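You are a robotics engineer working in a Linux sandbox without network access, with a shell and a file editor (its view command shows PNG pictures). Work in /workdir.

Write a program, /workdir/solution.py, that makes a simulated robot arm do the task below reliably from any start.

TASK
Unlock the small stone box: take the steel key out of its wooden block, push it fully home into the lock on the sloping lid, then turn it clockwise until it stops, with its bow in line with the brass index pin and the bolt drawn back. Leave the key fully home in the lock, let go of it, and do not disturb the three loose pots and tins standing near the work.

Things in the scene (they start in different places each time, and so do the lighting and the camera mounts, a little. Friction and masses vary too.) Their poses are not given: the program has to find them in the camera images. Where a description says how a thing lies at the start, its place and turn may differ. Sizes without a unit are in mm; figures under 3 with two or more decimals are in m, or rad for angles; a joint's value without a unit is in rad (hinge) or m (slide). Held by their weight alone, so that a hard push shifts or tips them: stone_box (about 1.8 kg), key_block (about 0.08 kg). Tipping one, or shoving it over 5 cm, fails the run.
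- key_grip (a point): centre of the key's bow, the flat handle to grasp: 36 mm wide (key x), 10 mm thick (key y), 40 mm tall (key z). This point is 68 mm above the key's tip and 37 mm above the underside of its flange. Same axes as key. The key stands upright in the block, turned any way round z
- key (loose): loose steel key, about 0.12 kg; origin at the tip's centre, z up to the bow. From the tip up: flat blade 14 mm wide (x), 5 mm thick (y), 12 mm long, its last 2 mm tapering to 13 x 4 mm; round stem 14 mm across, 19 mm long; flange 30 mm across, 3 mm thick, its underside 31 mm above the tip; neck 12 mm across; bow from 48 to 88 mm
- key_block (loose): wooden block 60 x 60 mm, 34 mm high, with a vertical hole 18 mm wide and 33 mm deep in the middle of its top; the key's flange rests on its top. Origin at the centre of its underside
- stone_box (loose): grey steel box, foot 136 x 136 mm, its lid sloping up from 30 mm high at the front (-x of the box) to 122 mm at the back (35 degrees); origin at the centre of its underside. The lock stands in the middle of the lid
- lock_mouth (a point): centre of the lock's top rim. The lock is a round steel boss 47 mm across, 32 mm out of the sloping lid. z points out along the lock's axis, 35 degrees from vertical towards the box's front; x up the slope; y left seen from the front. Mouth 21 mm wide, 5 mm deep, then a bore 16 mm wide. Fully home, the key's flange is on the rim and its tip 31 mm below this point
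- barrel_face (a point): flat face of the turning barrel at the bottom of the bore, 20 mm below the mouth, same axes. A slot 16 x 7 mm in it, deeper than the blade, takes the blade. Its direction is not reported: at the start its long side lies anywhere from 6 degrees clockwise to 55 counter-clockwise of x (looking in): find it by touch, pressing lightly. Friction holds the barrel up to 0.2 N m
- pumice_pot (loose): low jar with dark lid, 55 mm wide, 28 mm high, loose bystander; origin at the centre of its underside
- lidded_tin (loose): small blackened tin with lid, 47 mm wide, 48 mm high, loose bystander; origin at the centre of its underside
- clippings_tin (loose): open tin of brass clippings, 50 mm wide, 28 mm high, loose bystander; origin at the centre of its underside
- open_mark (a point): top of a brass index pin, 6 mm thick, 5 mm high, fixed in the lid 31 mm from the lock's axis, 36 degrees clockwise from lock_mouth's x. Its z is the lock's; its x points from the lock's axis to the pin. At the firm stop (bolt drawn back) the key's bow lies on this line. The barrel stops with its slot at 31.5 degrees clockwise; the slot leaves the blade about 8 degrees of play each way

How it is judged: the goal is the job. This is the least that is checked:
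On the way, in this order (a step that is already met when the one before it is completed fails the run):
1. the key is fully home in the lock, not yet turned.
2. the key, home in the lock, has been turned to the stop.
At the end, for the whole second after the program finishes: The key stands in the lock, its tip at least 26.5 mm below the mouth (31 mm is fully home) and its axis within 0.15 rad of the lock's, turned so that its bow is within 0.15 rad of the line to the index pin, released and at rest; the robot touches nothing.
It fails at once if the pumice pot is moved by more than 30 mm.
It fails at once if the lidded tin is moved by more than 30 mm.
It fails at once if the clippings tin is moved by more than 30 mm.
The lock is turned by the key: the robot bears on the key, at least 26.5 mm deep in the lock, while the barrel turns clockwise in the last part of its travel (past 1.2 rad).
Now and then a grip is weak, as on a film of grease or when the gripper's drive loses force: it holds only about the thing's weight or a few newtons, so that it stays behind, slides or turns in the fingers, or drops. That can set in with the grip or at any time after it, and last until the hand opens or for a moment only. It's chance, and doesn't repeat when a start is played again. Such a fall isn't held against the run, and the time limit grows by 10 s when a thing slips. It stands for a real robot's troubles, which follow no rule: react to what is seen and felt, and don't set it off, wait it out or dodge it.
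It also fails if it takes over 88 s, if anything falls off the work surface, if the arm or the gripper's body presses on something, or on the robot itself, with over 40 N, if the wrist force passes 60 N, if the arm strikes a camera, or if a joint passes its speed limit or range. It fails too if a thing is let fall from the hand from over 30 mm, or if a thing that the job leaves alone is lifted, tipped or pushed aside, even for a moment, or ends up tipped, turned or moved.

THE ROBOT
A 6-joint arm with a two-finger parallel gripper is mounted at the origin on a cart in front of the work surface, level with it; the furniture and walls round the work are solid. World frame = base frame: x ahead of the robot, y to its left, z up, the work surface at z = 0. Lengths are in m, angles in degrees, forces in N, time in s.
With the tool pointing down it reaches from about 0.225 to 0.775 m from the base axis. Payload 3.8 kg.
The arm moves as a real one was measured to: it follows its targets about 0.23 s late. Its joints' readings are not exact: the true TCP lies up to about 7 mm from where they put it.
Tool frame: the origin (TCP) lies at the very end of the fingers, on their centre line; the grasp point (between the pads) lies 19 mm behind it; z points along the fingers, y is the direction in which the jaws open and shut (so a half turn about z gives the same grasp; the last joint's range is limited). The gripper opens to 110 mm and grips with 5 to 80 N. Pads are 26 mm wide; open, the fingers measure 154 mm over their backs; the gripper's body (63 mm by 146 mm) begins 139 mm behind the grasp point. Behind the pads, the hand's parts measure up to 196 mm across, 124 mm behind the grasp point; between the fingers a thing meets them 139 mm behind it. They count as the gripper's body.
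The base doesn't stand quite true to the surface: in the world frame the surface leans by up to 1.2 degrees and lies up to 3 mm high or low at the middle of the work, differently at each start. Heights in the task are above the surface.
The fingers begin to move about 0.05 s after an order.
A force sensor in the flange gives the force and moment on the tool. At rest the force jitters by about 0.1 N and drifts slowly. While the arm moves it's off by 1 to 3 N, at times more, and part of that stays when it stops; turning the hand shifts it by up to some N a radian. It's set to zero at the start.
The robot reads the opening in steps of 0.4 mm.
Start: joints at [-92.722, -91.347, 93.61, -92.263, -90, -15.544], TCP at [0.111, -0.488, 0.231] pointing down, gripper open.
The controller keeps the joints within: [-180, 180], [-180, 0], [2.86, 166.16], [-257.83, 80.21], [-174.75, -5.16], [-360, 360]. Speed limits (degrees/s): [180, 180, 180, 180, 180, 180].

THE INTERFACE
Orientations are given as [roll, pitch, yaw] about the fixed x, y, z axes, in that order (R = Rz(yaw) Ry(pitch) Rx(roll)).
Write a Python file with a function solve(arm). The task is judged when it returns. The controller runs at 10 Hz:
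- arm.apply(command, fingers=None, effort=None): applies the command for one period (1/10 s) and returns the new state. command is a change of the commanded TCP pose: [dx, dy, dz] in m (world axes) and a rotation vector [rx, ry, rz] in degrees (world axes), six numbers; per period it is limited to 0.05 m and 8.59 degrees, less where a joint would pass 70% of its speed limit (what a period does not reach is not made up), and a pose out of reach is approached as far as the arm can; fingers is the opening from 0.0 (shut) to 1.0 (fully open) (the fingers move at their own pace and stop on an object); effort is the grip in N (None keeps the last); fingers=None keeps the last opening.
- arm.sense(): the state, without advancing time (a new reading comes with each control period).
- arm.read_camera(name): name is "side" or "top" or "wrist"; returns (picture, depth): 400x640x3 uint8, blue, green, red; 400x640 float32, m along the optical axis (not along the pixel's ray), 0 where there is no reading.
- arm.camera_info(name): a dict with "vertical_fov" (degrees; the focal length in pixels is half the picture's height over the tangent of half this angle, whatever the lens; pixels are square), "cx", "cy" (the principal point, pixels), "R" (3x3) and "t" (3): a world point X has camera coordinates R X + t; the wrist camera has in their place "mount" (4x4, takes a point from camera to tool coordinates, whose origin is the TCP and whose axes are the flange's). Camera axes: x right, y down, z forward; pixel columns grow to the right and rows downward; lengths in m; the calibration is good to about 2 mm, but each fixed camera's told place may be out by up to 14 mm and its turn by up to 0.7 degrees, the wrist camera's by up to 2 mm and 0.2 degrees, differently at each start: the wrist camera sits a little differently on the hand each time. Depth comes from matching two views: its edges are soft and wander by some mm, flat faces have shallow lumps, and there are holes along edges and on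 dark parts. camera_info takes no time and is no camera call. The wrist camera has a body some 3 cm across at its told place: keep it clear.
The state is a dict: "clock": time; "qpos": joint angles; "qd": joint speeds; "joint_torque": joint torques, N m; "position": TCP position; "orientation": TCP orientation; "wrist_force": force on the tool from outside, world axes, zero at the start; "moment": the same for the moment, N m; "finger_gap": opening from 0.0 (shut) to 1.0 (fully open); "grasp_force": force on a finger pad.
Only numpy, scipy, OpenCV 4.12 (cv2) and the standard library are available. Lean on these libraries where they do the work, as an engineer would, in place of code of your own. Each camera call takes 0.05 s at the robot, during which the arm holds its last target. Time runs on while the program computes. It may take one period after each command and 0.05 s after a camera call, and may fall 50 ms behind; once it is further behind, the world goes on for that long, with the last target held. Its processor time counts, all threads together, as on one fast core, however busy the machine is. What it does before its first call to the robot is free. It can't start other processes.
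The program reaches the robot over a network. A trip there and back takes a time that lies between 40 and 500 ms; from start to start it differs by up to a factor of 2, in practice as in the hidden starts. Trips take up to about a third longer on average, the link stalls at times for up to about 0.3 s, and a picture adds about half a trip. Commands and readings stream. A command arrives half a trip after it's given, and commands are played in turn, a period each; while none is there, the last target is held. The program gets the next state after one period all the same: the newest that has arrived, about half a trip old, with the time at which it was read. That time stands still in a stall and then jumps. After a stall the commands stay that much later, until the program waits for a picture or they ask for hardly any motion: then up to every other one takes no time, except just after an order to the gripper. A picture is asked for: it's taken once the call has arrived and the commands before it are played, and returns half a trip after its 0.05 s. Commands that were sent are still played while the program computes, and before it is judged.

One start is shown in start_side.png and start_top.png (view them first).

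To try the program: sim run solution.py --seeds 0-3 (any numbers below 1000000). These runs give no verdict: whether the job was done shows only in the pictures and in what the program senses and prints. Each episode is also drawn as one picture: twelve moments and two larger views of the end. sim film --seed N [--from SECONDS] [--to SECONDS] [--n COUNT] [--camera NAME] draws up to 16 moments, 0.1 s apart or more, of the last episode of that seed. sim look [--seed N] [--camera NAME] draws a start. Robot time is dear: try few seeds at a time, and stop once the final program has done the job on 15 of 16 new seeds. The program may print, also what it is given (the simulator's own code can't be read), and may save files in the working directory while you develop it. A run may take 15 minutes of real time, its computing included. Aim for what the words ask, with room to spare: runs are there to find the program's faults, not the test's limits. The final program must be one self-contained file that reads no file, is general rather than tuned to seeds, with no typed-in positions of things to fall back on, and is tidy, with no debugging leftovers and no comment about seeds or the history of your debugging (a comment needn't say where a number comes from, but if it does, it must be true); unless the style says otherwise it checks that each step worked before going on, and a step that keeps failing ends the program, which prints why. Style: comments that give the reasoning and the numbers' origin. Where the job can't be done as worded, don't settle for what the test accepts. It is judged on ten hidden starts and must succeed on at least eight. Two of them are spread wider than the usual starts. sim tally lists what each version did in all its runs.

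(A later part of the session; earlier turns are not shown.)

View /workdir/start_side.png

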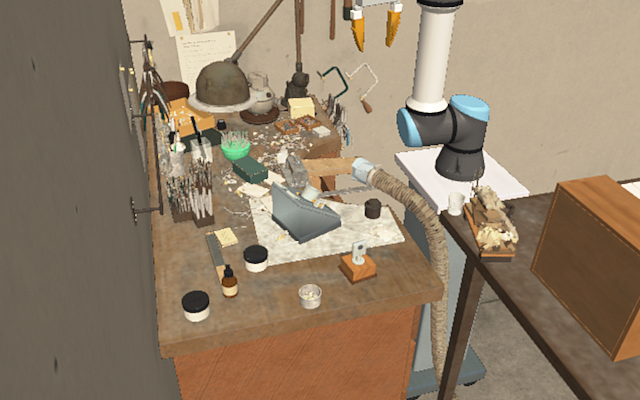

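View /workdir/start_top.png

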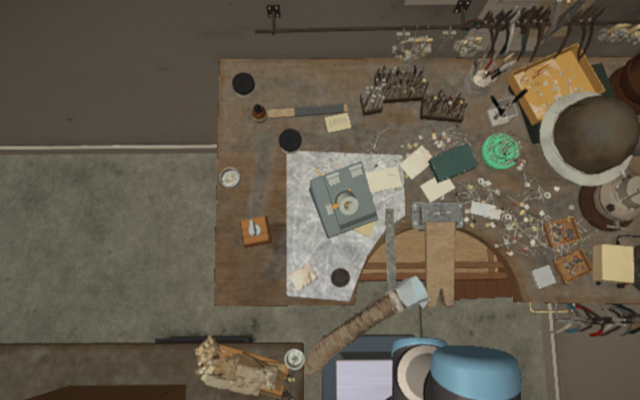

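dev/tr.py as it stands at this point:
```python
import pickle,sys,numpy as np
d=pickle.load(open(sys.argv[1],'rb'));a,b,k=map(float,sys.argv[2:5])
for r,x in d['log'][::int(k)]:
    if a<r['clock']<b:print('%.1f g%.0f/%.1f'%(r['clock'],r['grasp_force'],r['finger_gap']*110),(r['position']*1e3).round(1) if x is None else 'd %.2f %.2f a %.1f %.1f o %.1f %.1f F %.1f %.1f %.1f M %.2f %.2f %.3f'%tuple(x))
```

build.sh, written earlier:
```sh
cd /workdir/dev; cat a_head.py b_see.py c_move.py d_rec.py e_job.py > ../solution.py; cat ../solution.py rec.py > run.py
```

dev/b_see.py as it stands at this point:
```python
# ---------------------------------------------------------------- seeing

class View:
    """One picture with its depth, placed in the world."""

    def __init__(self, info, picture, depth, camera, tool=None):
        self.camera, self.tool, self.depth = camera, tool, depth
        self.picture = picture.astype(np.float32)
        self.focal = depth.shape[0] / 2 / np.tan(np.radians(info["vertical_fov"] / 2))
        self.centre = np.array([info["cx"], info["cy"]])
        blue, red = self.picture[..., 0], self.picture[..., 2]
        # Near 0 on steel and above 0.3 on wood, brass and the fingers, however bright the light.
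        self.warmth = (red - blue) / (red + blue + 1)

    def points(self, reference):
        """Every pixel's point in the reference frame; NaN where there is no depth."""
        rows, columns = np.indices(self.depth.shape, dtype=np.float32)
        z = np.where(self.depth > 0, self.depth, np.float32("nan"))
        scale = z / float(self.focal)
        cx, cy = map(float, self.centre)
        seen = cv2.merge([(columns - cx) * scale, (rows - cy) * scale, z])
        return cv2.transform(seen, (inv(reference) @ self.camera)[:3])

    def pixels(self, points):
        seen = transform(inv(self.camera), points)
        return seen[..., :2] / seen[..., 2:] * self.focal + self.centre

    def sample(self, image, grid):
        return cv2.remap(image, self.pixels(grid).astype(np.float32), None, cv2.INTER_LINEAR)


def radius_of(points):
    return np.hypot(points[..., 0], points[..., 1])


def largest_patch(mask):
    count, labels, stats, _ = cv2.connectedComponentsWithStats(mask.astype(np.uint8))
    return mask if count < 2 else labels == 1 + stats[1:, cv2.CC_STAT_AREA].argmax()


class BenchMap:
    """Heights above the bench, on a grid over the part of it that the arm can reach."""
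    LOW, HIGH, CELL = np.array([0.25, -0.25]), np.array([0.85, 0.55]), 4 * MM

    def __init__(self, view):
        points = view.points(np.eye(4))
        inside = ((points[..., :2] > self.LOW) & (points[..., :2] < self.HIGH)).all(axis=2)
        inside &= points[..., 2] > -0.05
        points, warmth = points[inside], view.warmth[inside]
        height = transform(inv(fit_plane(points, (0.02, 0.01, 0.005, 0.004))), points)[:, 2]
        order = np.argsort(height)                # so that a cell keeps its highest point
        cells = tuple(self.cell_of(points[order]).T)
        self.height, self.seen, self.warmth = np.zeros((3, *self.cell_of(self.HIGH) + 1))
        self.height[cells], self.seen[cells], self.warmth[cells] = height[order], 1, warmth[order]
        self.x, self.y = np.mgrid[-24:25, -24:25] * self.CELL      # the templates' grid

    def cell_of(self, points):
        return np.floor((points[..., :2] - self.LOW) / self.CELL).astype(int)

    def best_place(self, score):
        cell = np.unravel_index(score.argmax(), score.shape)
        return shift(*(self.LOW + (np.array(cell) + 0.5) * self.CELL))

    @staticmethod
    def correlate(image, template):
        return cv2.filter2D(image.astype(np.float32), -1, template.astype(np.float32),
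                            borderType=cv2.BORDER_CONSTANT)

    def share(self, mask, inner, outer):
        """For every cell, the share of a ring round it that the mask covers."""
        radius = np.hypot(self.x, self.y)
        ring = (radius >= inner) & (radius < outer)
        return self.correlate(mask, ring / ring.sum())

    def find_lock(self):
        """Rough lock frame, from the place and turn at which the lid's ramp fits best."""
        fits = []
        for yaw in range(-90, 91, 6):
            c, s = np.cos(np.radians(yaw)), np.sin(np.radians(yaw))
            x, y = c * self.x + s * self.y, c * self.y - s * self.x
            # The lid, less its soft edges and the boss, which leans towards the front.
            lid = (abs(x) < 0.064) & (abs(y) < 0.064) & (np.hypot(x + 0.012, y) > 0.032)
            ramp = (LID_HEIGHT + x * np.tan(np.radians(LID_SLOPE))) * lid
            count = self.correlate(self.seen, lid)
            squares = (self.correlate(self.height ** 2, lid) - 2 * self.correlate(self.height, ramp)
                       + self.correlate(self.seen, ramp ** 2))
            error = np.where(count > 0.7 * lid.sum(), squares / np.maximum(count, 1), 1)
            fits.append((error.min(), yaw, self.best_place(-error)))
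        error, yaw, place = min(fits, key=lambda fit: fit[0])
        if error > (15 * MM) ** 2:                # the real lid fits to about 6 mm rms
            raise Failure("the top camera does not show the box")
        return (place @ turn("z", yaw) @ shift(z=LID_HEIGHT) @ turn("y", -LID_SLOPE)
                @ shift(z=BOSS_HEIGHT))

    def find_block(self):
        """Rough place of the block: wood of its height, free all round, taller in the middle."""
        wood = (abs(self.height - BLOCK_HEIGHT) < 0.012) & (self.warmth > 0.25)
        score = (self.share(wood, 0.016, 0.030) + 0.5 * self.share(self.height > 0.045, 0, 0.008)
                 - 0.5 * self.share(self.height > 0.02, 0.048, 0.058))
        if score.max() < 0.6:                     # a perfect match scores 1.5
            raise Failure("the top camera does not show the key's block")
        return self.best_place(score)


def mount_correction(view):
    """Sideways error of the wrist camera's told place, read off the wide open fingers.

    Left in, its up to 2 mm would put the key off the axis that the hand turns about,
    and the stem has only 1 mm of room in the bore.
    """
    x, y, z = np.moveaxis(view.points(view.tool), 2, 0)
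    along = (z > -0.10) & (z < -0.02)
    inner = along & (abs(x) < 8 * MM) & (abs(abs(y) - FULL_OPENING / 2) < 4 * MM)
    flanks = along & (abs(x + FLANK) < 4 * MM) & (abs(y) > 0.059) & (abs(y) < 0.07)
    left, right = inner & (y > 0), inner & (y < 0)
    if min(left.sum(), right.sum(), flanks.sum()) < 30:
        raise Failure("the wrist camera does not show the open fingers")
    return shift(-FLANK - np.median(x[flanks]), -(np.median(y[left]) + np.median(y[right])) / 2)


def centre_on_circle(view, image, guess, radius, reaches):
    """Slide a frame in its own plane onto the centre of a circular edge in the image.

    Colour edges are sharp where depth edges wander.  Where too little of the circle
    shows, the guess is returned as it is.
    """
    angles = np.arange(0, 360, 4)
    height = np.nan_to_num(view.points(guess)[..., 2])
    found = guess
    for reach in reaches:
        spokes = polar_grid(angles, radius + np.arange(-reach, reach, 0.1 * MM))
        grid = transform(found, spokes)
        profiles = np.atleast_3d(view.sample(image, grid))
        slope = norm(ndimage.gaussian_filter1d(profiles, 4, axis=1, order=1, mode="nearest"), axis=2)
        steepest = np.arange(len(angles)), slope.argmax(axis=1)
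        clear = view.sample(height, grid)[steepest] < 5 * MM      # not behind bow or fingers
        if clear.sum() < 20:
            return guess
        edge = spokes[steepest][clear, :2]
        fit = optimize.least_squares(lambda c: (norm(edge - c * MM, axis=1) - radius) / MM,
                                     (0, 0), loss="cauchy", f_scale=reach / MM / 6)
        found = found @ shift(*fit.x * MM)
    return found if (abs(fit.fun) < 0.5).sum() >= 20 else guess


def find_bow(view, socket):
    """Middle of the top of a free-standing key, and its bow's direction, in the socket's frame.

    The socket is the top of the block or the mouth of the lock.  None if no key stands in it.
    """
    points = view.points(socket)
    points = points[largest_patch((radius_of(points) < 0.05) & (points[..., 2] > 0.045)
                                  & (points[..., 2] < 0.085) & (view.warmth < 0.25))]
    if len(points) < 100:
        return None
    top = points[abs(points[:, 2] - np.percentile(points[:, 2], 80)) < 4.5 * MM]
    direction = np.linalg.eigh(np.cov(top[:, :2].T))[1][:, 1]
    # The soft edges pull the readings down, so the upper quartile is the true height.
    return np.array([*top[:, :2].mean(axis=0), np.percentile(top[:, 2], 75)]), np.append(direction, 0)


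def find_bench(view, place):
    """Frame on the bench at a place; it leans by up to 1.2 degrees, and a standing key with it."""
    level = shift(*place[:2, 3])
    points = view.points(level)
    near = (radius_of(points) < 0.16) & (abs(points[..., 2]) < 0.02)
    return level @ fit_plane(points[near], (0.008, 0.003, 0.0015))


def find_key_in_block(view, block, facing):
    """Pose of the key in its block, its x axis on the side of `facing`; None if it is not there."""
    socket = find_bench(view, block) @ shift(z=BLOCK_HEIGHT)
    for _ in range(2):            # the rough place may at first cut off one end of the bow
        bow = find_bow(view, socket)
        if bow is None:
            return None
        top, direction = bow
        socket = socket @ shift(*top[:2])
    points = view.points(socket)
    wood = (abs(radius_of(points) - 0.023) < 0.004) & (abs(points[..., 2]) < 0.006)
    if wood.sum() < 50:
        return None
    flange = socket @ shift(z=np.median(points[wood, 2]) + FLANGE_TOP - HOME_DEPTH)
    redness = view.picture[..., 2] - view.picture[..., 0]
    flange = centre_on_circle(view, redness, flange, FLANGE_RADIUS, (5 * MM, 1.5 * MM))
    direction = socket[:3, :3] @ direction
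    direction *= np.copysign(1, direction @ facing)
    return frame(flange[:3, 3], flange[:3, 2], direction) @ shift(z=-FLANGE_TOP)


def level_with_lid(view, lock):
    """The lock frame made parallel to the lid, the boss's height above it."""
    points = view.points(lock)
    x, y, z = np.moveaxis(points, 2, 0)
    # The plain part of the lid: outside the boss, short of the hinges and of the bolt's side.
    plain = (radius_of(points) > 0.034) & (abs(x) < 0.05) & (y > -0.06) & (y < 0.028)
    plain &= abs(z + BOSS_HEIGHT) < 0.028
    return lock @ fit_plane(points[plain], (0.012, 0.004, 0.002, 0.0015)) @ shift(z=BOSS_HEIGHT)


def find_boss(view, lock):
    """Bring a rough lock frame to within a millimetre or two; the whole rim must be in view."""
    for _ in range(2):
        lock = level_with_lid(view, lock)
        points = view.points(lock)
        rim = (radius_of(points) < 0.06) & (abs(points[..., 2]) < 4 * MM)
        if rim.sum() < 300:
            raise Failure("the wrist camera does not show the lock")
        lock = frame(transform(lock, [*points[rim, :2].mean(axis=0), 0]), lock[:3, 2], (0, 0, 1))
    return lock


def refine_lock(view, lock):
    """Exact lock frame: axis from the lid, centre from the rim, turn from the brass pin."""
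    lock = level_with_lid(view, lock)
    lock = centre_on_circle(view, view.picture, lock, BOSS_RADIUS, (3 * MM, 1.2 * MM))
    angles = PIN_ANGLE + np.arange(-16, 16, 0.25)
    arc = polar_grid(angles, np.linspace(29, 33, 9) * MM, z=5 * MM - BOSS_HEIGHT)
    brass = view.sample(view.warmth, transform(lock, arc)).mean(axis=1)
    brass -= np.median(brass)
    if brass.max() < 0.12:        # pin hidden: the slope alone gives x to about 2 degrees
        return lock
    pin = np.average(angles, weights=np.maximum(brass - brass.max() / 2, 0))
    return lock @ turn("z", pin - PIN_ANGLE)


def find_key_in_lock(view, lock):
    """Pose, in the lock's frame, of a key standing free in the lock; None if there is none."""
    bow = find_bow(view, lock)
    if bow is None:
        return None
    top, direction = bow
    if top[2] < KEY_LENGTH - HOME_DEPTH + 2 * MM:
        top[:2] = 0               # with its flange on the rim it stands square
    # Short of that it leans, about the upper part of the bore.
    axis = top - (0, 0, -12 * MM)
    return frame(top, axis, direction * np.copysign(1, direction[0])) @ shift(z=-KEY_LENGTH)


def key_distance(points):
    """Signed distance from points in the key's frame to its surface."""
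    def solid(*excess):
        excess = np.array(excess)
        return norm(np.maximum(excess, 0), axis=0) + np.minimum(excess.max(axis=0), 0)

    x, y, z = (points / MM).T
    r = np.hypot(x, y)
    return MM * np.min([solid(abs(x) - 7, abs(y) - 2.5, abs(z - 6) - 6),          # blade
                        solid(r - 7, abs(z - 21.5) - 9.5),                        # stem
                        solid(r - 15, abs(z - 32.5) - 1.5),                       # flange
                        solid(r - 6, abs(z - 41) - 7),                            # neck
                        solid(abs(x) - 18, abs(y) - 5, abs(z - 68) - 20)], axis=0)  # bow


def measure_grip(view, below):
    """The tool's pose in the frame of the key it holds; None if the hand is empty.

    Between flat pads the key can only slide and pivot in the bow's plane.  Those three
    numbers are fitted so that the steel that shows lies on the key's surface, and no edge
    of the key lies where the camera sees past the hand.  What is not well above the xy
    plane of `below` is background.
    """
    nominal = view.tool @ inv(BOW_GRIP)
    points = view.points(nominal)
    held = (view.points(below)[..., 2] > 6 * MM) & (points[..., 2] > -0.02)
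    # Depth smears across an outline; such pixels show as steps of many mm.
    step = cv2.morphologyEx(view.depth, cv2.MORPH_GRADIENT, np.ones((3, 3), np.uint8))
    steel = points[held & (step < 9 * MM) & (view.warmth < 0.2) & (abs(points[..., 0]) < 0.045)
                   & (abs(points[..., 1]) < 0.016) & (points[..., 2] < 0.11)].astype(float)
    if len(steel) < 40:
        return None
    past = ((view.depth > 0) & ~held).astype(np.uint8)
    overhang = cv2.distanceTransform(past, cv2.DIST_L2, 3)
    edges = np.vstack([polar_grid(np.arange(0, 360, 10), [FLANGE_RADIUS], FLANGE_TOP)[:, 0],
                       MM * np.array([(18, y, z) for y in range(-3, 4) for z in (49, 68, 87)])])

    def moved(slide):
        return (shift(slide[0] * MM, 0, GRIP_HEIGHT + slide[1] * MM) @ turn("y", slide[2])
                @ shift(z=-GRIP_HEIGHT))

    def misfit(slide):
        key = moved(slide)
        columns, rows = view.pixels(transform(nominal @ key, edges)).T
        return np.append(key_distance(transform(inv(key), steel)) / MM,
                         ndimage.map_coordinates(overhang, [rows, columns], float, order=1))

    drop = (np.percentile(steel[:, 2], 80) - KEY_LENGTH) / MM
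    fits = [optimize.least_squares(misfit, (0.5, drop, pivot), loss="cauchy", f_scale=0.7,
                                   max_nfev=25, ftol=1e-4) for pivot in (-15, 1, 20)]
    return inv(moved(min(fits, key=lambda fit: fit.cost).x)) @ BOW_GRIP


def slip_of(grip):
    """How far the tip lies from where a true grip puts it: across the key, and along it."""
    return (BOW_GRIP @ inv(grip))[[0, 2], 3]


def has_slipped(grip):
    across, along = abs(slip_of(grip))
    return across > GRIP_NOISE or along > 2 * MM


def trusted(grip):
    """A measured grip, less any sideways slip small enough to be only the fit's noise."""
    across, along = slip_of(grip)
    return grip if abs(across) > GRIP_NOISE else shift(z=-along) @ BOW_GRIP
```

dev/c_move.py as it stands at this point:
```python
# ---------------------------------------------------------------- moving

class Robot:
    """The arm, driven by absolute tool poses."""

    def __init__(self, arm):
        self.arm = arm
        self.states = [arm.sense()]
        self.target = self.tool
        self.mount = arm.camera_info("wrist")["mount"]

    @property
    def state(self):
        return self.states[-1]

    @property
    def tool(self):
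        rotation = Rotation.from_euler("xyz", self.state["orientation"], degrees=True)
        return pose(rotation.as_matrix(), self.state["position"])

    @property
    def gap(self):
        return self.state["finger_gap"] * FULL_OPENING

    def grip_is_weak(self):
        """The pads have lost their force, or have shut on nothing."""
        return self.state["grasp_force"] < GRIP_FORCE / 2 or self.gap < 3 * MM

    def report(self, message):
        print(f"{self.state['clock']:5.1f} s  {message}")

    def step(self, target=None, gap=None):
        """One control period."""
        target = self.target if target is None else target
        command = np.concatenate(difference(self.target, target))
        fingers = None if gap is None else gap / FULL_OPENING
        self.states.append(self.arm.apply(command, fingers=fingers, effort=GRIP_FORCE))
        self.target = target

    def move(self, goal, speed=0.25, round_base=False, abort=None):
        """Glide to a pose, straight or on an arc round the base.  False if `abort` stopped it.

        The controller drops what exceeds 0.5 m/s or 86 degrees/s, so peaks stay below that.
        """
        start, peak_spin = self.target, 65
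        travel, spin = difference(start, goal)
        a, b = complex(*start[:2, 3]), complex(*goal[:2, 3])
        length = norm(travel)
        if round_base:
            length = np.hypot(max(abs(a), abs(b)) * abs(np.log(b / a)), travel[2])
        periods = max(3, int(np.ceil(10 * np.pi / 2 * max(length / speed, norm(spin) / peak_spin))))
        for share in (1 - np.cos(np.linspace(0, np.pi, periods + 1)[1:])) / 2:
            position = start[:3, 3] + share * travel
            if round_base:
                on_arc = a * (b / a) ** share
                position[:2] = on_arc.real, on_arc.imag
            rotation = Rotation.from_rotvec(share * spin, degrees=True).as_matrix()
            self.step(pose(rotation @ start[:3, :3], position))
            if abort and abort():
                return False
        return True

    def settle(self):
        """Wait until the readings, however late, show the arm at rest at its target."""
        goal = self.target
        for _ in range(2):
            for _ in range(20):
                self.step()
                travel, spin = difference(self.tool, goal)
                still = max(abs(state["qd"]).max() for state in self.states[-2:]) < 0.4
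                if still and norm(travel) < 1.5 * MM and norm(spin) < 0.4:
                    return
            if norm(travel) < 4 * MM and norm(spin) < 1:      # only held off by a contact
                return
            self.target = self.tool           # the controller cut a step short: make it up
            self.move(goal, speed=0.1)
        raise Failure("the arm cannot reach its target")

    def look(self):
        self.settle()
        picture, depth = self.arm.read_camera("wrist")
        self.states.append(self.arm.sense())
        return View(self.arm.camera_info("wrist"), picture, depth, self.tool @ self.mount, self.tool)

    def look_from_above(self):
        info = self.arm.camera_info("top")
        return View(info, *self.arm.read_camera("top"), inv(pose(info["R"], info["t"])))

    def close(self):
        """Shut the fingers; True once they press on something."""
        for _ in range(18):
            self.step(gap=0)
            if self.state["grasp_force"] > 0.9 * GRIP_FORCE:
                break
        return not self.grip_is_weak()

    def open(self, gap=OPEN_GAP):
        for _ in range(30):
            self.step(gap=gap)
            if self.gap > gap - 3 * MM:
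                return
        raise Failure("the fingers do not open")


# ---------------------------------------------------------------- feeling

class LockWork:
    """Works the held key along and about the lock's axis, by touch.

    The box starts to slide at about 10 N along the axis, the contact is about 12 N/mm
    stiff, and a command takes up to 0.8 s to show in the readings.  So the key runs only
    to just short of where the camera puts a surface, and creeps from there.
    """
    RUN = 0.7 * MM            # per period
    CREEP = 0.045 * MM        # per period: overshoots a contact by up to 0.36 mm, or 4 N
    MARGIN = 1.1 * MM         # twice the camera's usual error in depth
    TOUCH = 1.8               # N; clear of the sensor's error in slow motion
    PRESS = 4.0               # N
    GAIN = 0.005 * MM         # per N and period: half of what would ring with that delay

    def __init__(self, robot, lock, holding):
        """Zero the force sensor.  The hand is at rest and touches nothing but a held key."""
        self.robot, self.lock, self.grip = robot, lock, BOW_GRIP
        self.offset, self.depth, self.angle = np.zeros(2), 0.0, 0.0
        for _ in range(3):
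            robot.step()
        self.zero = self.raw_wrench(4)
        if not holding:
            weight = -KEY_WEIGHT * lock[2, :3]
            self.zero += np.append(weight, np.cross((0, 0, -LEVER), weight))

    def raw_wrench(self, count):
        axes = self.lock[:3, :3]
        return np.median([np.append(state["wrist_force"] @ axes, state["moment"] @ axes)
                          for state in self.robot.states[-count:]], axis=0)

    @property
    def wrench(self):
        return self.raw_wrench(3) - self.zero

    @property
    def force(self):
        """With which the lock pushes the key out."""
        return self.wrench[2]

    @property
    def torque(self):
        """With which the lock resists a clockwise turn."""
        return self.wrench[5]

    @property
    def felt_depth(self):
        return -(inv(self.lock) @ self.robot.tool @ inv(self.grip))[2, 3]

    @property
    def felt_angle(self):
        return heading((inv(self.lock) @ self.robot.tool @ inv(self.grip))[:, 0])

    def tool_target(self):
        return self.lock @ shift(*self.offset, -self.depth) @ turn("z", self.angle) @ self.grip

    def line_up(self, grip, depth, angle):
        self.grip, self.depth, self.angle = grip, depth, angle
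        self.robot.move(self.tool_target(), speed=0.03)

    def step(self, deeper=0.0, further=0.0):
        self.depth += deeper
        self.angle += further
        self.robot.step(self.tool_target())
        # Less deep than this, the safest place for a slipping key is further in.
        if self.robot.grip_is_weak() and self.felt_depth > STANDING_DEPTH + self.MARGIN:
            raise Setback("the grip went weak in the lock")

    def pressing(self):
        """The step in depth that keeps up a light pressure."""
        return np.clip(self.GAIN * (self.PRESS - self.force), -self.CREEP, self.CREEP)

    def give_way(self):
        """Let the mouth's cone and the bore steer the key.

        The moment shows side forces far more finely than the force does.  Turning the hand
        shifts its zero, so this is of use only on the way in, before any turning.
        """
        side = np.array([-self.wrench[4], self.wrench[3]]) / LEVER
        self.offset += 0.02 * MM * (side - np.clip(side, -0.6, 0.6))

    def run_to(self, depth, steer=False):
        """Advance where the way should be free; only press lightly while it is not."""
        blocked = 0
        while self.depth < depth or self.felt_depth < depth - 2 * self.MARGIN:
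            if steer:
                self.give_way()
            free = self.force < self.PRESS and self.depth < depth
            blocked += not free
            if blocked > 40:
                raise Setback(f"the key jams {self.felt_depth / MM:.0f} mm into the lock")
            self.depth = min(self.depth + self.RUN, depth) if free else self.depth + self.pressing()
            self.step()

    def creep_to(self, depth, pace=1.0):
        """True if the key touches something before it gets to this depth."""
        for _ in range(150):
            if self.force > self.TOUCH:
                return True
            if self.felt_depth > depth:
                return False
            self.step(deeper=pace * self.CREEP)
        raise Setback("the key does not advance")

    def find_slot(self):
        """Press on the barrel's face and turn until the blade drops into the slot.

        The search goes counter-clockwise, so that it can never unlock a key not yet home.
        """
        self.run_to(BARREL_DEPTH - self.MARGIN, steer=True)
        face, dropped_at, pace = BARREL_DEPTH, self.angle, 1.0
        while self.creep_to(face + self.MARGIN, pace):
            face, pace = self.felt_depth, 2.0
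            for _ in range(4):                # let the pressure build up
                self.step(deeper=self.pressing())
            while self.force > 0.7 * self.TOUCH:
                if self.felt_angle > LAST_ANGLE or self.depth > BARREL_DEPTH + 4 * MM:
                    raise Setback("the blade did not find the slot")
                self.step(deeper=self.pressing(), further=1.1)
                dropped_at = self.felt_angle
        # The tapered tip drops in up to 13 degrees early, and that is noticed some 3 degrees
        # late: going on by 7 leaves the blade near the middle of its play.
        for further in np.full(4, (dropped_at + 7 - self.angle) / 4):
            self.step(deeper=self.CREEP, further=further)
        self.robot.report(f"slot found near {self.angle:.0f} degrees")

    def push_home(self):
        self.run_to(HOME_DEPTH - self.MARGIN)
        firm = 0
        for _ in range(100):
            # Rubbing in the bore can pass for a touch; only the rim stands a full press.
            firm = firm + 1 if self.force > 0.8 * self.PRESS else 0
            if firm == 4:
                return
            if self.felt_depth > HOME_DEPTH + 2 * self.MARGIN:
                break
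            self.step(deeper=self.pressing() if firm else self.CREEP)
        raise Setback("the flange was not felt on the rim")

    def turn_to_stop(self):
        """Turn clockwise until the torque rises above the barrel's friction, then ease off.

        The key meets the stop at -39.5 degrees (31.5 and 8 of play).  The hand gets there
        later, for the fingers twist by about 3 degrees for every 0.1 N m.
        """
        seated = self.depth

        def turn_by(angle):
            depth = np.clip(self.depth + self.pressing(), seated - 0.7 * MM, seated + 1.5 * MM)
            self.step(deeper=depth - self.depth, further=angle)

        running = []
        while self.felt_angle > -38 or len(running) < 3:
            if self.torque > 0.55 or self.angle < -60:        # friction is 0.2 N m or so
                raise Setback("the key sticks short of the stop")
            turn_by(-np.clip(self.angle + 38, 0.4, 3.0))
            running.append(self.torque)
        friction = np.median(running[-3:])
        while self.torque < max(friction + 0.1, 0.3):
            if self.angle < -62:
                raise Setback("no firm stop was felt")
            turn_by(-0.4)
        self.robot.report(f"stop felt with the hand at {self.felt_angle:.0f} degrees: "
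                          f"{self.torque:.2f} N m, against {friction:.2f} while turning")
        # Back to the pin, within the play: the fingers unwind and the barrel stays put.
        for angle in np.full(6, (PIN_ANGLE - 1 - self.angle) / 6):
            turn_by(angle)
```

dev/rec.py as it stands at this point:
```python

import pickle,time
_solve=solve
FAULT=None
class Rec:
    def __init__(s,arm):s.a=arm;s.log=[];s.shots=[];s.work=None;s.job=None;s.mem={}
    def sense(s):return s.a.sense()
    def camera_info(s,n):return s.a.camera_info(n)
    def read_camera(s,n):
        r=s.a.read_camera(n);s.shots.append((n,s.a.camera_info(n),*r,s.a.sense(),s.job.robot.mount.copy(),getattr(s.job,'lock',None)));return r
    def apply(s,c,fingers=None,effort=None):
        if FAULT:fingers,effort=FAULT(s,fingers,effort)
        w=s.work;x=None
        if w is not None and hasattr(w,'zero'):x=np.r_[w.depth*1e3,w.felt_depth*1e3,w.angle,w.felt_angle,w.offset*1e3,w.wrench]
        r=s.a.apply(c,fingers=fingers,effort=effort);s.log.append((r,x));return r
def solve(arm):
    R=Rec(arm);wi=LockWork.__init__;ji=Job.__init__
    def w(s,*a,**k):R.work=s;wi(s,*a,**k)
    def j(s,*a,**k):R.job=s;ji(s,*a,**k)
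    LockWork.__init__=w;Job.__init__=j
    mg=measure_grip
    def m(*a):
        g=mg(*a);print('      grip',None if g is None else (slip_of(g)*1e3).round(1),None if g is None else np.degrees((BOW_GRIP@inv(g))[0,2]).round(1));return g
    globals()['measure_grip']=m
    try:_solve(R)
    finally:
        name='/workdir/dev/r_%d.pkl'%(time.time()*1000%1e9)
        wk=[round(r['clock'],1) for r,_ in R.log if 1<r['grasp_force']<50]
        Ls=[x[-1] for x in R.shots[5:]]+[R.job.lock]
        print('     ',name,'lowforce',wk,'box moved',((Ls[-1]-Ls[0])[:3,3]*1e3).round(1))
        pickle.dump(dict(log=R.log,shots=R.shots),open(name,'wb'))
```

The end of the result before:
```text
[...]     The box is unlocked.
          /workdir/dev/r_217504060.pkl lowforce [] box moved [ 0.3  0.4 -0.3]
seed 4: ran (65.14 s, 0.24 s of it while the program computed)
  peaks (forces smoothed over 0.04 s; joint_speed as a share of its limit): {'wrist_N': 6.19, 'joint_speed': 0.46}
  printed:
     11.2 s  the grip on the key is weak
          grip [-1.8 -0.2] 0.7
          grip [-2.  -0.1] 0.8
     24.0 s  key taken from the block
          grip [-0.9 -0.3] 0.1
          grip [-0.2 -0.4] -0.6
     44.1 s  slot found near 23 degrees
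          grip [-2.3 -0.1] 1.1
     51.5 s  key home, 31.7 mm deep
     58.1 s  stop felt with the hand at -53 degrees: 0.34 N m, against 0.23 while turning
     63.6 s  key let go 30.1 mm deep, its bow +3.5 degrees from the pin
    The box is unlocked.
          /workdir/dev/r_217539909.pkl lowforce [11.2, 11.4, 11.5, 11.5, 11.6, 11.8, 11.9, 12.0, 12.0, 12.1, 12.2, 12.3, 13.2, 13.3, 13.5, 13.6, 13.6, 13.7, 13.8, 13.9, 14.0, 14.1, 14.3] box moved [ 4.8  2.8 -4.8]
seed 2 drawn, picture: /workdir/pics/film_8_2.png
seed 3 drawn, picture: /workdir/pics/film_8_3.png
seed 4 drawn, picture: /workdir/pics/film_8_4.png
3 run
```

```bash
cd /workdir/dev; python3 tr.py r_217504060.pkl 17 47 3; python3 tr.py r_217539909.pkl 5 25 4; cat > ve.py <<'E'
exec(open('a_head.py').read()+open('b_see.py').read())
import pickle,sys
out=[]
for f in sys.argv[1:]:
    d=pickle.load(open(f,'rb'));n,info,im,dep,s,mount,L=d['shots'][-1]
    T=pose(Rotation.from_euler('xyz',s['orientation'],degrees=True).as_matrix(),s['position']);v=View(info,im,dep,T@mount,T);L=refine_lock(v,L)
    col=[]
    for z in(.057,-.027):
        g=np.arange(-.05,.05,.0002);x,y=np.meshgrid(-g,-g,indexing='ij');o=v.sample(v.picture,transform(L@turn('z',-36),np.dstack([x,y,0*x+z])))*1.4
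        cv2.drawMarker(o,(250,250),(0,0,255),0,500);cv2.rectangle(o,(225,160),(275,340),(255,0,0));col.append(o)
    out.append(np.vstack(col))
cv2.imwrite('v.png',np.clip(np.hstack(out),0,255).astype('u1'))
E
python3 ve.py r_*.pkl
```

View /workdir/dev/v.png

```text
17.2 g71/7.7 [574.4  87.5 143.4]
18.0 g71/7.7 [574.6  87.6 143.4]
18.4 g71/7.7 d -4.00 -7.97 a -8.0 -8.6 o 0.0 0.0 F 0.1 -0.0 -0.1 M 0.00 0.01 0.002
18.7 g71/7.7 d -2.60 -7.91 a -8.0 -8.6 o 0.0 0.0 F 0.2 0.1 -0.1 M 0.00 -0.00 -0.002
19.0 g71/7.7 d -0.50 -5.08 a -8.0 -8.2 o 0.0 0.0 F -0.4 -0.1 0.1 M 0.00 0.01 0.002
19.3 g71/7.7 d 1.60 -2.58 a -8.0 -8.0 o 0.0 0.0 F -0.2 -0.6 -0.2 M -0.01 0.01 0.003
19.6 g71/7.7 d 3.70 -0.45 a -8.0 -8.0 o 0.0 0.0 F -0.4 -0.6 0.4 M 0.00 0.00 0.004
19.9 g71/7.7 d 5.80 1.56 a -8.0 -8.0 o 0.0 0.0 F -0.1 -0.8 0.2 M -0.01 0.01 0.010
20.1 g71/7.7 d 7.90 3.53 a -8.0 -8.0 o 0.0 0.0 F 0.1 0.1 0.4 M 0.00 0.00 -0.000
20.4 g71/7.7 d 10.00 5.81 a -8.0 -8.0 o 0.0 0.0 F -0.8 -0.3 0.3 M 0.00 0.02 0.003
20.7 g71/7.7 d 12.10 7.56 a -8.0 -8.0 o 0.0 0.0 F -0.2 -0.4 -0.1 M -0.00 0.01 0.004
21.0 g71/7.7 d 14.20 9.89 a -8.0 -8.0 o 0.0 0.0 F -0.6 -0.5 -0.3 M -0.00 0.00 0.004
21.3 g71/7.7 d 16.30 12.10 a -8.0 -8.0 o 0.0 0.0 F -0.3 -0.4 0.2 M -0.01 -0.01 -0.002
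21.7 g71/7.7 d 18.40 14.08 a -8.0 -8.0 o 0.0 0.0 F -0.3 -0.6 -0.1 M -0.02 -0.02 0.004
21.9 g71/7.7 d 18.94 16.30 a -8.0 -8.0 o 0.0 0.0 F 0.2 -0.5 0.2 M -0.01 -0.03 0.003
22.2 g71/7.7 d 19.07 18.30 a -8.0 -8.0 o 0.0 0.0 F -0.1 -0.5 -0.3 M -0.02 -0.03 0.002
22.6 g71/7.7 d 19.21 18.98 a -8.0 -8.0 o 0.0 0.0 F -0.0 -0.4 0.2 M -0.02 -0.03 0.006
22.8 g71/7.7 d 19.34 19.15 a -8.0 -8.0 o 0.0 0.0 F 0.1 -0.4 0.2 M -0.01 -0.03 0.004
23.2 g71/7.7 d 19.48 19.30 a -8.0 -8.0 o 0.0 0.0 F 0.0 -0.3 0.0 M -0.02 -0.03 0.003
23.5 g71/7.7 d 19.61 19.43 a -8.0 -8.0 o 0.0 0.0 F 0.3 -0.2 -0.2 M -0.02 -0.04 -0.003
23.8 g71/7.7 d 19.75 19.55 a -8.0 -8.0 o 0.0 0.0 F 0.3 -0.4 -0.2 M -0.02 -0.04 -0.001
24.1 g71/7.7 d 19.88 19.69 a -8.0 -8.0 o 0.0 0.0 F 0.2 -0.0 -0.1 M -0.02 -0.03 0.001
24.3 g71/7.7 d 20.02 19.83 a -8.0 -8.0 o 0.0 0.0 F 0.1 -0.1 0.0 M -0.02 -0.03 0.003
24.7 g71/7.7 d 20.15 19.94 a -8.0 -8.0 o 0.0 0.0 F -0.0 0.1 0.5 M -0.01 -0.01 0.000
25.0 g71/7.7 d 20.29 20.05 a -8.0 -8.0 o 0.0 0.0 F -0.4 0.0 1.6 M 0.01 0.09 -0.006
25.2 g71/7.7 d 20.31 20.15 a -8.0 -8.0 o 0.0 0.0 F -0.6 0.4 2.6 M 0.03 0.21 -0.005
25.6 g71/7.7 d 20.32 20.26 a -5.8 -8.0 o 0.0 0.0 F -0.8 0.4 3.9 M 0.05 0.32 -0.011
25.9 g71/7.7 d 20.32 20.28 a -2.5 -8.0 o 0.0 0.0 F -1.0 0.2 4.4 M 0.05 0.31 -0.010
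26.2 g71/7.7 d 20.32 20.27 a 0.8 -6.0 o 0.0 0.0 F -1.0 -0.4 3.2 M 0.06 0.15 -0.003
26.4 g71/7.7 d 20.34 20.28 a 4.1 -2.7 o 0.0 0.0 F -0.3 0.0 3.1 M 0.06 -0.00 -0.005
26.7 g71/7.7 d 20.36 20.30 a 7.4 0.5 o 0.0 0.0 F -0.1 0.0 2.5 M 0.06 -0.02 -0.004
27.0 g71/7.7 d 20.38 20.32 a 10.7 3.4 o 0.0 0.0 F -0.1 -0.9 2.2 M 0.06 -0.02 0.007
27.4 g71/7.7 d 20.41 20.36 a 14.0 6.8 o 0.0 0.0 F -0.4 -0.3 1.8 M 0.13 -0.03 -0.001
27.6 g71/7.7 d 20.53 20.40 a 16.2 10.0 o 0.0 0.0 F -1.3 -0.3 1.2 M 0.11 -0.02 -0.004
27.9 g71/7.7 d 20.80 20.46 a 16.2 13.0 o 0.0 0.0 F -0.2 -1.2 1.0 M 0.08 -0.01 0.005
28.2 g71/7.7 d 21.07 20.56 a 16.2 15.7 o 0.0 0.0 F -0.8 -0.9 0.6 M 0.06 0.00 0.003
28.6 g71/7.7 d 21.34 20.79 a 16.2 16.2 o 0.0 0.0 F -0.4 -1.2 -0.1 M -0.18 -0.08 0.001
28.9 g71/7.7 d 21.61 21.09 a 16.2 16.2 o 0.0 0.0 F -0.3 -1.3 0.1 M -0.23 -0.10 -0.001
29.2 g71/7.7 d 21.79 21.33 a 16.6 16.2 o 0.0 0.0 F -0.0 -1.4 0.1 M -0.28 -0.13 0.003
29.4 g71/7.7 d 22.58 21.60 a 17.0 16.2 o 0.0 0.0 F -0.2 -1.3 0.1 M -0.33 -0.15 0.006
29.7 g71/7.7 d 24.68 21.78 a 17.0 16.5 o 0.0 0.0 F 0.3 -1.3 0.1 M -0.35 -0.18 0.002
30.1 g71/7.7 d 26.78 22.61 a 17.0 16.9 o 0.0 0.0 F 0.4 -1.5 0.4 M -0.42 -0.21 0.003
30.4 g71/7.7 d 28.88 24.47 a 17.0 17.0 o 0.0 0.0 F 0.9 -2.5 0.6 M -0.64 -0.30 0.008
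30.6 g71/7.7 d 29.92 26.53 a 17.0 17.0 o 0.0 0.0 F 0.4 -3.2 0.0 M -0.75 -0.37 0.014
31.0 g71/7.7 d 30.03 28.61 a 17.0 17.0 o 0.0 0.0 F 0.5 -2.7 0.8 M -0.81 -0.40 0.012
31.3 g71/7.7 d 30.16 29.66 a 17.0 17.0 o 0.0 0.0 F 0.9 -2.9 0.9 M -0.84 -0.42 0.019
31.6 g71/7.7 d 30.30 29.93 a 17.0 17.0 o 0.0 0.0 F 0.6 -2.7 0.6 M -0.78 -0.40 0.021
31.9 g71/7.7 d 30.43 30.08 a 17.0 17.0 o 0.0 0.0 F 0.6 -2.6 0.8 M -0.79 -0.40 0.018
32.1 g71/7.7 d 30.57 30.23 a 17.0 17.0 o 0.0 0.0 F 0.6 -2.7 0.7 M -0.80 -0.39 0.021
32.5 g71/7.7 d 30.70 30.35 a 17.0 17.0 o 0.0 0.0 F 0.5 -2.8 0.7 M -0.80 -0.40 0.024
32.7 g71/7.7 d 30.84 30.47 a 17.0 17.0 o 0.0 0.0 F 0.2 -2.8 0.8 M -0.80 -0.39 0.022
33.0 g71/7.7 d 30.97 30.62 a 17.0 17.0 o 0.0 0.0 F 0.5 -2.9 0.8 M -0.81 -0.40 0.024
33.4 g71/7.7 d 31.11 30.77 a 17.0 17.0 o 0.0 0.0 F 0.6 -2.8 1.1 M -0.80 -0.39 0.025
33.7 g71/7.7 d 31.24 30.89 a 17.0 17.0 o 0.0 0.0 F 0.7 -2.9 0.9 M -0.81 -0.39 0.022
34.0 g71/7.7 d 31.38 31.02 a 17.0 17.0 o 0.0 0.0 F 0.4 -2.8 0.8 M -0.81 -0.40 0.018
34.2 g71/7.7 d 31.51 31.15 a 17.0 17.0 o 0.0 0.0 F 0.3 -2.8 0.7 M -0.81 -0.40 0.023
34.6 g71/7.7 d 31.65 31.27 a 17.0 17.0 o 0.0 0.0 F 0.5 -2.5 0.7 M -0.81 -0.40 0.026
34.8 g71/7.7 d 31.78 31.37 a 17.0 17.0 o 0.0 0.0 F 0.2 -2.4 2.2 M -0.76 -0.22 0.026
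35.2 g71/7.7 d 31.77 31.45 a 17.0 17.0 o 0.0 0.0 F -0.8 -2.1 5.7 M -0.62 0.12 0.015
36.0 g71/7.7 d 31.74 31.53 a 11.0 17.0 o 0.0 0.0 F -0.7 -1.8 7.2 M -0.47 0.09 0.009
36.3 g71/7.7 d 31.69 31.53 a 2.0 16.4 o 0.0 0.0 F -0.9 -1.9 7.1 M -0.47 0.08 0.014
36.6 g71/7.7 d 31.66 31.57 a -7.0 10.0 o 0.0 0.0 F 0.4 -2.2 3.5 M -0.53 -0.29 0.168
36.9 g71/7.7 d 31.68 31.56 a -16.0 1.4 o 0.0 0.0 F 0.7 -1.0 3.0 M -0.46 -0.40 0.225
37.2 g71/7.7 d 31.71 31.55 a -25.0 -3.1 o 0.0 0.0 F 1.4 -1.3 1.2 M -0.39 -0.49 0.221
37.5 g71/7.7 d 31.74 31.55 a -34.0 -14.7 o 0.0 0.0 F 1.5 -0.7 2.1 M -0.28 -0.48 0.225
37.8 g71/7.7 d 31.76 31.56 a -38.4 -22.5 o 0.0 0.0 F 1.1 -0.8 2.7 M -0.18 -0.46 0.223
38.1 g71/7.7 d 31.77 31.56 a -39.6 -31.3 o 0.0 0.0 F 1.5 -0.1 3.7 M -0.04 -0.37 0.234
38.4 g71/7.7 d 31.77 31.57 a -40.8 -37.3 o 0.0 0.0 F 1.5 -0.4 4.2 M 0.03 -0.34 0.228
38.6 g71/7.7 d 31.76 31.57 a -42.0 -39.1 o 0.0 0.0 F 1.3 0.0 4.9 M 0.08 -0.30 0.221
39.0 g71/7.7 d 31.74 31.57 a -43.2 -40.4 o 0.0 0.0 F 1.1 -0.1 5.2 M 0.11 -0.30 0.225
39.3 g71/7.7 d 31.72 31.57 a -44.4 -41.6 o 0.0 0.0 F 1.8 0.2 5.2 M 0.11 -0.33 0.221
39.6 g71/7.7 d 31.72 31.56 a -45.6 -42.8 o 0.0 0.0 F 1.9 0.6 4.2 M 0.10 -0.40 0.216
39.9 g71/7.7 d 31.71 31.55 a -46.8 -43.8 o 0.0 0.0 F 2.0 0.1 4.3 M 0.09 -0.48 0.222
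40.2 g71/7.7 d 31.72 31.55 a -48.0 -45.2 o 0.0 0.0 F 2.0 -0.4 3.4 M 0.08 -0.54 0.227
40.5 g71/7.7 d 31.73 31.55 a -49.2 -46.4 o 0.0 0.0 F 1.6 -0.1 2.8 M 0.08 -0.58 0.228
40.8 g71/7.7 d 31.75 31.55 a -50.4 -47.6 o 0.0 0.0 F 1.9 -0.2 3.1 M 0.09 -0.59 0.229
41.1 g71/7.7 d 31.76 31.55 a -51.6 -48.8 o 0.0 0.0 F 1.7 0.2 3.5 M 0.11 -0.55 0.229
41.4 g71/7.7 d 31.76 31.55 a -52.8 -49.9 o 0.0 0.0 F 1.9 -0.2 3.8 M 0.09 -0.54 0.263
41.7 g71/7.7 d 31.77 31.56 a -54.0 -51.2 o 0.0 0.0 F 2.4 -0.1 3.3 M 0.11 -0.54 0.318
42.0 g71/7.7 d 31.78 31.58 a -48.6 -52.4 o 0.0 0.0 F 2.2 0.2 3.8 M 0.19 -0.58 0.345
42.3 g71/7.7 d 31.78 31.57 a -39.9 -53.3 o 0.0 0.0 F 2.5 0.0 2.8 M 0.18 -0.70 0.377
42.6 g71/7.7 d 31.79 31.56 a -37.0 -50.6 o 0.0 0.0 F 1.9 0.6 3.6 M 0.20 -0.65 0.259
42.9 g71/7.7 d 31.79 31.59 a -37.0 -42.6 o 0.0 0.0 F 0.5 0.9 6.6 M 0.33 0.10 0.048
43.2 g71/7.7 d 31.79 31.66 a -37.0 -37.7 o 0.0 0.0 F -0.5 0.4 6.2 M 0.04 0.27 -0.011
43.5 g71/7.7 d 31.79 31.66 a -37.0 -37.1 o 0.0 0.0 F -0.2 0.2 7.1 M 0.02 0.32 -0.017
43.8 g71/7.7 d 31.79 31.66 a -37.0 -37.0 o 0.0 0.0 F -0.3 0.1 7.2 M 0.02 0.33 -0.019
44.1 g0/37.3 d 31.79 31.71 a -37.0 -37.0 o 0.0 0.0 F -0.3 -0.0 7.3 M 0.01 0.34 -0.020
44.4 g0/40.0 d 31.79 31.79 a -37.0 -37.0 o 0.0 0.0 F 1.1 -0.4 1.5 M 0.00 -0.25 0.007
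44.6 g0/40.0 d 31.79 30.77 a -37.0 -37.0 o 0.0 0.0 F 1.0 -0.3 1.5 M -0.00 -0.25 0.007
45.0 g0/40.0 d 31.79 14.85 a -37.0 -37.0 o 0.0 0.0 F 1.5 -0.7 0.0 M -0.01 -0.25 0.010
45.3 g0/40.0 d 31.79 -13.52 a -37.0 -37.0 o 0.0 0.0 F 1.1 -0.3 0.2 M -0.01 -0.26 0.012
45.6 g0/40.0 d 31.79 -22.33 a -37.0 -37.0 o 0.0 0.0 F 1.3 -0.0 0.6 M -0.00 -0.25 0.002
5.2 g0/109.9 [397.  287.7 184.8]
5.5 g0/109.9 [396.1 288.  153.3]
6.8 g0/109.9 [396. 288. 150.]
7.2 g0/109.5 [396. 288. 150.]
7.7 g0/40.0 [397.3 287.7 131.1]
8.1 g0/40.0 [398.3 286.9  95.7]
8.5 g0/40.0 [397.6 286.7  61.9]
8.9 g0/40.0 [397.3 286.6  51.5]
10.1 g0/40.0 [397.3 286.6  51. ]
10.5 g0/40.0 [397.3 286.6  51. ]
10.9 g0/14.6 [397.6 286.1  51.2]
11.2 g34/8.5 [397.7 285.9  51.2]
11.6 g34/8.5 [397.6 285.8  51.7]
12.0 g34/8.5 [397.8 285.9  60.5]
13.2 g34/8.5 [397.8 285.9  61.5]
13.6 g34/8.5 [397.8 285.9  61.5]
14.0 g34/8.5 [397.8 285.9  61.2]
14.4 g0/38.4 [397.7 285.9  55.3]
14.8 g0/40.0 [397.8 285.9  54.5]
15.2 g0/40.0 [398.  285.9  68.4]
15.7 g0/40.0 [399.1 286.2 108.7]
16.0 g0/40.0 [399.  286.1 111.1]
17.3 g0/40.0 [399.  286.1 111.2]
17.7 g0/40.0 [398.9 286.  109.8]
18.1 g0/40.0 [398.4 285.4  95.7]
18.4 g0/40.0 [397.6 285.2  64.5]
18.8 g0/40.0 [397.2 285.1  51.8]
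20.0 g0/40.0 [397.2 285.1  51.2]
20.4 g0/40.0 [397.2 285.1  51.2]
20.8 g0/40.0 [397.4 284.8  51.3]
21.2 g70/7.3 [397.5 284.8  51.3]
21.5 g70/7.3 [397.5 284.8  51.3]
22.0 g70/7.3 [397.6 284.7  60.7]
22.4 g70/7.3 [398.3 284.9  87.1]
22.8 g70/7.3 [398.5 284.9 100.1]
23.1 g70/7.3 [398.4 284.9 101.1]
24.4 g70/7.3 [398.4 284.9 101.2]
24.8 g70/7.3 [398.3 284.8 110.3]
```

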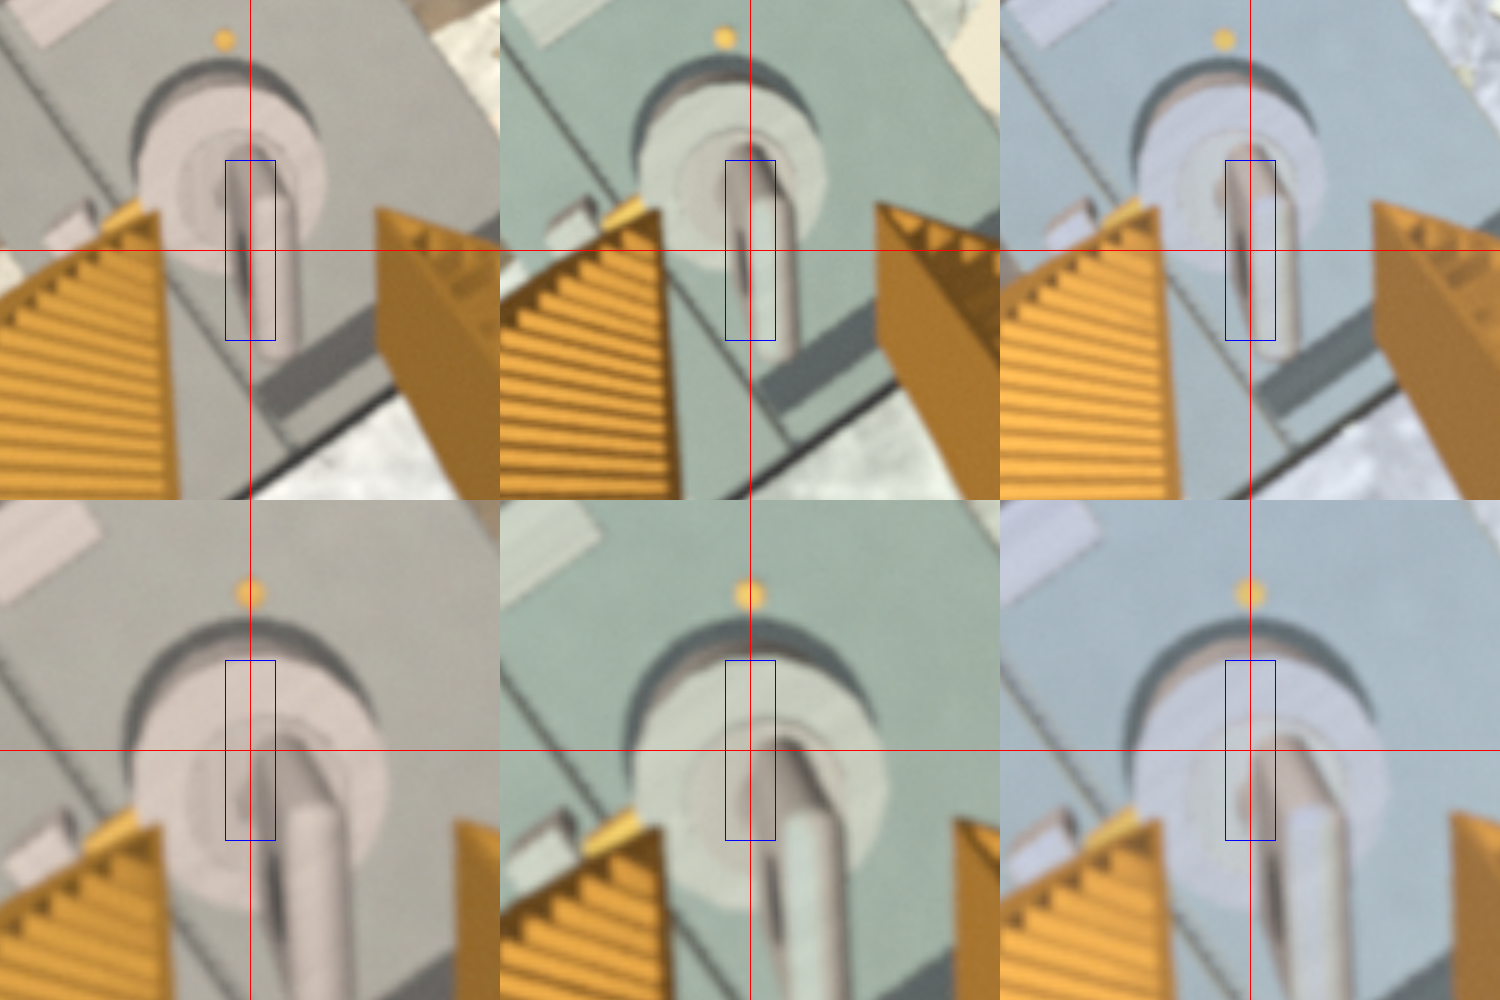

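```bash
cd /workdir/dev; cat > ed.py <<'E'
def ed(f,*pairs):
    s=open(f).read()
    for a,b in zip(pairs[::2],pairs[1::2]):
        assert s.count(a)==1,(f,a,s.count(a));s=s.replace(a,b)
    open(f,'w').write(s)
E
python3 - <<'E'
from ed import ed
ed('b_see.py','''    if top[2] < KEY_LENGTH - HOME_DEPTH + 2 * MM:
        top[:2] = 0               # with its flange on the rim it stands square
    # Short of that it leans, about the upper part of the bore.
    axis = top - (0, 0, -12 * MM)
''','''    # Its weight makes it lean within the bore's play, about the middle of the guided length.
    axis = top - (0, 0, (top[2] - KEY_LENGTH - 5 * MM) / 2)
''')
ed('c_move.py','''        # The tapered tip drops in up to 13 degrees early, and that is noticed some 3 degrees
        # late: going on by 7 leaves the blade near the middle of its play.
        for further in np.full(4, (dropped_at + 7 - self.angle) / 4):''','''        # The tapered tip, 13 x 4 mm, drops into the 7 mm slot up to 13 degrees early:
        # going on by nearly that leaves the blade near the middle of its play.
        for further in np.full(4, (dropped_at + 11 - self.angle) / 4):''',
'''        self.run_to(HOME_DEPTH - self.MARGIN)
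''','''        self.run_to(self.short_of_home)
''',
'''np.zeros(2), 0.0, 0.0
''','''np.zeros(2), 0.0, 0.0
        self.short_of_home = HOME_DEPTH - self.MARGIN
''',
'''            face, pace = self.felt_depth, 2.0
''','''            if pace == 1.0:                   # the first touch places the rim better than the camera
                self.short_of_home = self.felt_depth + HOME_DEPTH - BARREL_DEPTH - 0.4 * MM
            face, pace = self.felt_depth, 2.0
''',
'about 3 degrees for every','about 4 degrees for every',
'''        running = []
''','''        def pace():               # quick until a few degrees short of the stop
            return np.clip(self.angle + 38 + 30 * np.clip(self.torque, 0, 0.25), 0.4, 3.0)

        running = []
''',
'''            turn_by(-np.clip(self.angle + 38, 0.4, 3.0))
''','''            turn_by(-pace())
''','PIN_ANGLE - 1 - self','PIN_ANGLE - 2 - self')
ed('rec.py',"Ls=[x[-1] for x in R.shots[5:]]+[R.job.lock]","Ls=[R.mem.get('L',R.job.lock),R.job.lock]","R.work=s;wi","R.work=s;R.mem.setdefault('L',a[1]);wi","'lowforce',wk,","'lowforce',wk[:1],wk[-1:],len(wk),")
E
sh build.sh; cd ..; sim run dev/run.py --seeds 5-10
```

```text
seed 5: ran (47.43 s, 0.19 s of it while the program computed)
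  peaks (forces smoothed over 0.04 s; joint_speed as a share of its limit): {'wrist_N': 5.33, 'joint_speed': 0.35}
  printed:
          grip [-0.6 -0.3] -0.1
     13.3 s  key taken from the block
          grip [-1.3 -0.2] 0.5
          grip [-1.2 -0.1] 0.3
     32.1 s  slot found near 24 degrees
          grip [-2.8  0. ] 1.5
     36.4 s  key home, 31.5 mm deep
     40.8 s  stop felt with the hand at -50 degrees: 0.36 N m, against 0.25 while turning
     45.9 s  key let go 29.8 mm deep, its bow +3.4 degrees from the pin
    The box is unlocked.
          /workdir/dev/r_217766340.pkl lowforce [] [] 0 box moved [ 0.6  0.8 -0.1]
seed 6: ran (51.73 s, 0.38 s of it while the program computed)
  peaks (forces smoothed over 0.04 s; joint_speed as a share of its limit): {'wrist_N': 6.9, 'joint_speed': 0.35}
  printed:
          grip [ 0.  -0.3] -0.7
     13.4 s  key taken from the block
          grip [ 0.1 -0.3] -0.9
          grip [-0.1 -0.1] -0.6
     34.1 s  slot found near 56 degrees
          grip [-2.2 -0. ] 0.8
     39.0 s  key home, 31.5 mm deep
     45.4 s  stop felt with the hand at -54 degrees: 0.30 N m, against 0.20 while turning
     50.3 s  key let go 29.6 mm deep, its bow +4.6 degrees from the pin
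    The box is unlocked.
          /workdir/dev/r_217780976.pkl lowforce [] [] 0 box moved [ 1.1  1.3 -0. ]
seed 7: ran (48.73 s, 0.53 s of it while the program computed)
  peaks (forces smoothed over 0.04 s; joint_speed as a share of its limit): {'wrist_N': 6.59, 'joint_speed': 0.4}
  printed:
          grip [-1.9 -0.3] 1.0
     13.2 s  key taken from the block
          grip [ 0.1 -0.5] -0.7
          grip [-1.3 -0.2] 0.4
     32.6 s  slot found near 35 degrees
          grip [-2.6 -0.2] 1.3
     37.4 s  key home, 31.6 mm deep
     42.4 s  stop felt with the hand at -52 degrees: 0.37 N m, against 0.26 while turning
     47.2 s  key let go 30.0 mm deep, its bow +1.8 degrees from the pin
    The box is unlocked.
          /workdir/dev/r_217770441.pkl lowforce [] [] 0 box moved [0.7 0.8 0.1]
seed 8: ran (57.25 s, 0.53 s of it while the program computed)
  peaks (forces smoothed over 0.04 s; joint_speed as a share of its limit): {'wrist_N': 6.81, 'joint_speed': 0.3}
  printed:
     10.2 s  the grip on the key is weak
          grip [-1.1 -1.4] 0.5
          grip [-0.7 -0.4] 0.3
     20.9 s  key taken from the block
          grip [-0.9 -0.2] 0.5
          grip [-1.4 -0.2] 0.9
     40.5 s  slot found near 38 degrees
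          grip [-3.4  0.1] 2.2
     45.2 s  key home, 31.5 mm deep
     51.0 s  stop felt with the hand at -54 degrees: 0.32 N m, against 0.21 while turning
     55.7 s  key let go 30.0 mm deep, its bow +4.2 degrees from the pin
    The box is unlocked.
          /workdir/dev/r_217778452.pkl lowforce [10.2] [53.1] 20 box moved [0.4 0.9 0. ]
seed 9: ran (53.38 s, 0.47 s of it while the program computed)
  peaks (forces smoothed over 0.04 s; joint_speed as a share of its limit): {'wrist_N': 6.86, 'joint_speed': 0.35}
  printed:
          grip [-1.1 -0.2] 0.3
     14.7 s  key taken from the block
          grip [ -0.5 -11.6] -0.4
     19.6 s  the key has shifted in the hand; allowing for it
          grip [ -0.6 -11.6] -0.2
     22.1 s  the key has shifted in the hand; allowing for it
     36.4 s  slot found near 46 degrees
          grip [ -2.2 -11.3] 0.9
     40.8 s  key home, 31.3 mm deep
     47.0 s  stop felt with the hand at -54 degrees: 0.30 N m, against 0.19 while turning
     51.9 s  key let go 29.6 mm deep, its bow +4.5 degrees from the pin
    The box is unlocked.
          /workdir/dev/r_217830777.pkl lowforce [15.9] [16.1] 3 box moved [ 0.4  1.1 -0.1]
seed 10: ran (63.16 s, 0.17 s of it while the program computed)
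  peaks (forces smoothed over 0.04 s; joint_speed as a share of its limit): {'wrist_N': 6.3, 'joint_speed': 0.32}
  printed:
     10.0 s  the grip on the key is weak
          grip [-0.9 -0.2] 0.3
          grip [-0.8 -4.1] 0.3
     20.2 s  the grip on the key is weak
          grip [-1.  -3.9] 0.4
          grip [-1.2 -0.1] 0.6
     30.7 s  key taken from the block
          grip [-0.8 -0.2] 0.4
          grip [-0.1 -0.3] -0.4
     48.7 s  slot found near 16 degrees
          grip [-3.8  0.2] 2.4
     52.6 s  key home, 31.3 mm deep
     57.2 s  stop felt with the hand at -53 degrees: 0.37 N m, against 0.26 while turning
     61.8 s  key let go 29.9 mm deep, its bow +3.2 degrees from the pin
    The box is unlocked.
          /workdir/dev/r_217849683.pkl lowforce [10.0] [19.4] 20 box moved [ 1.1  0.8 -0.1]
seed 5 drawn, picture: /workdir/pics/film_14_5.png
seed 6 drawn, picture: /workdir/pics/film_14_6.png
seed 7 drawn, picture: /workdir/pics/film_14_7.png
seed 8 drawn, picture: /workdir/pics/film_14_8.png
seed 9 drawn, picture: /workdir/pics/film_14_9.png
seed 10 drawn, picture: /workdir/pics/film_14_10.png
6 run
```

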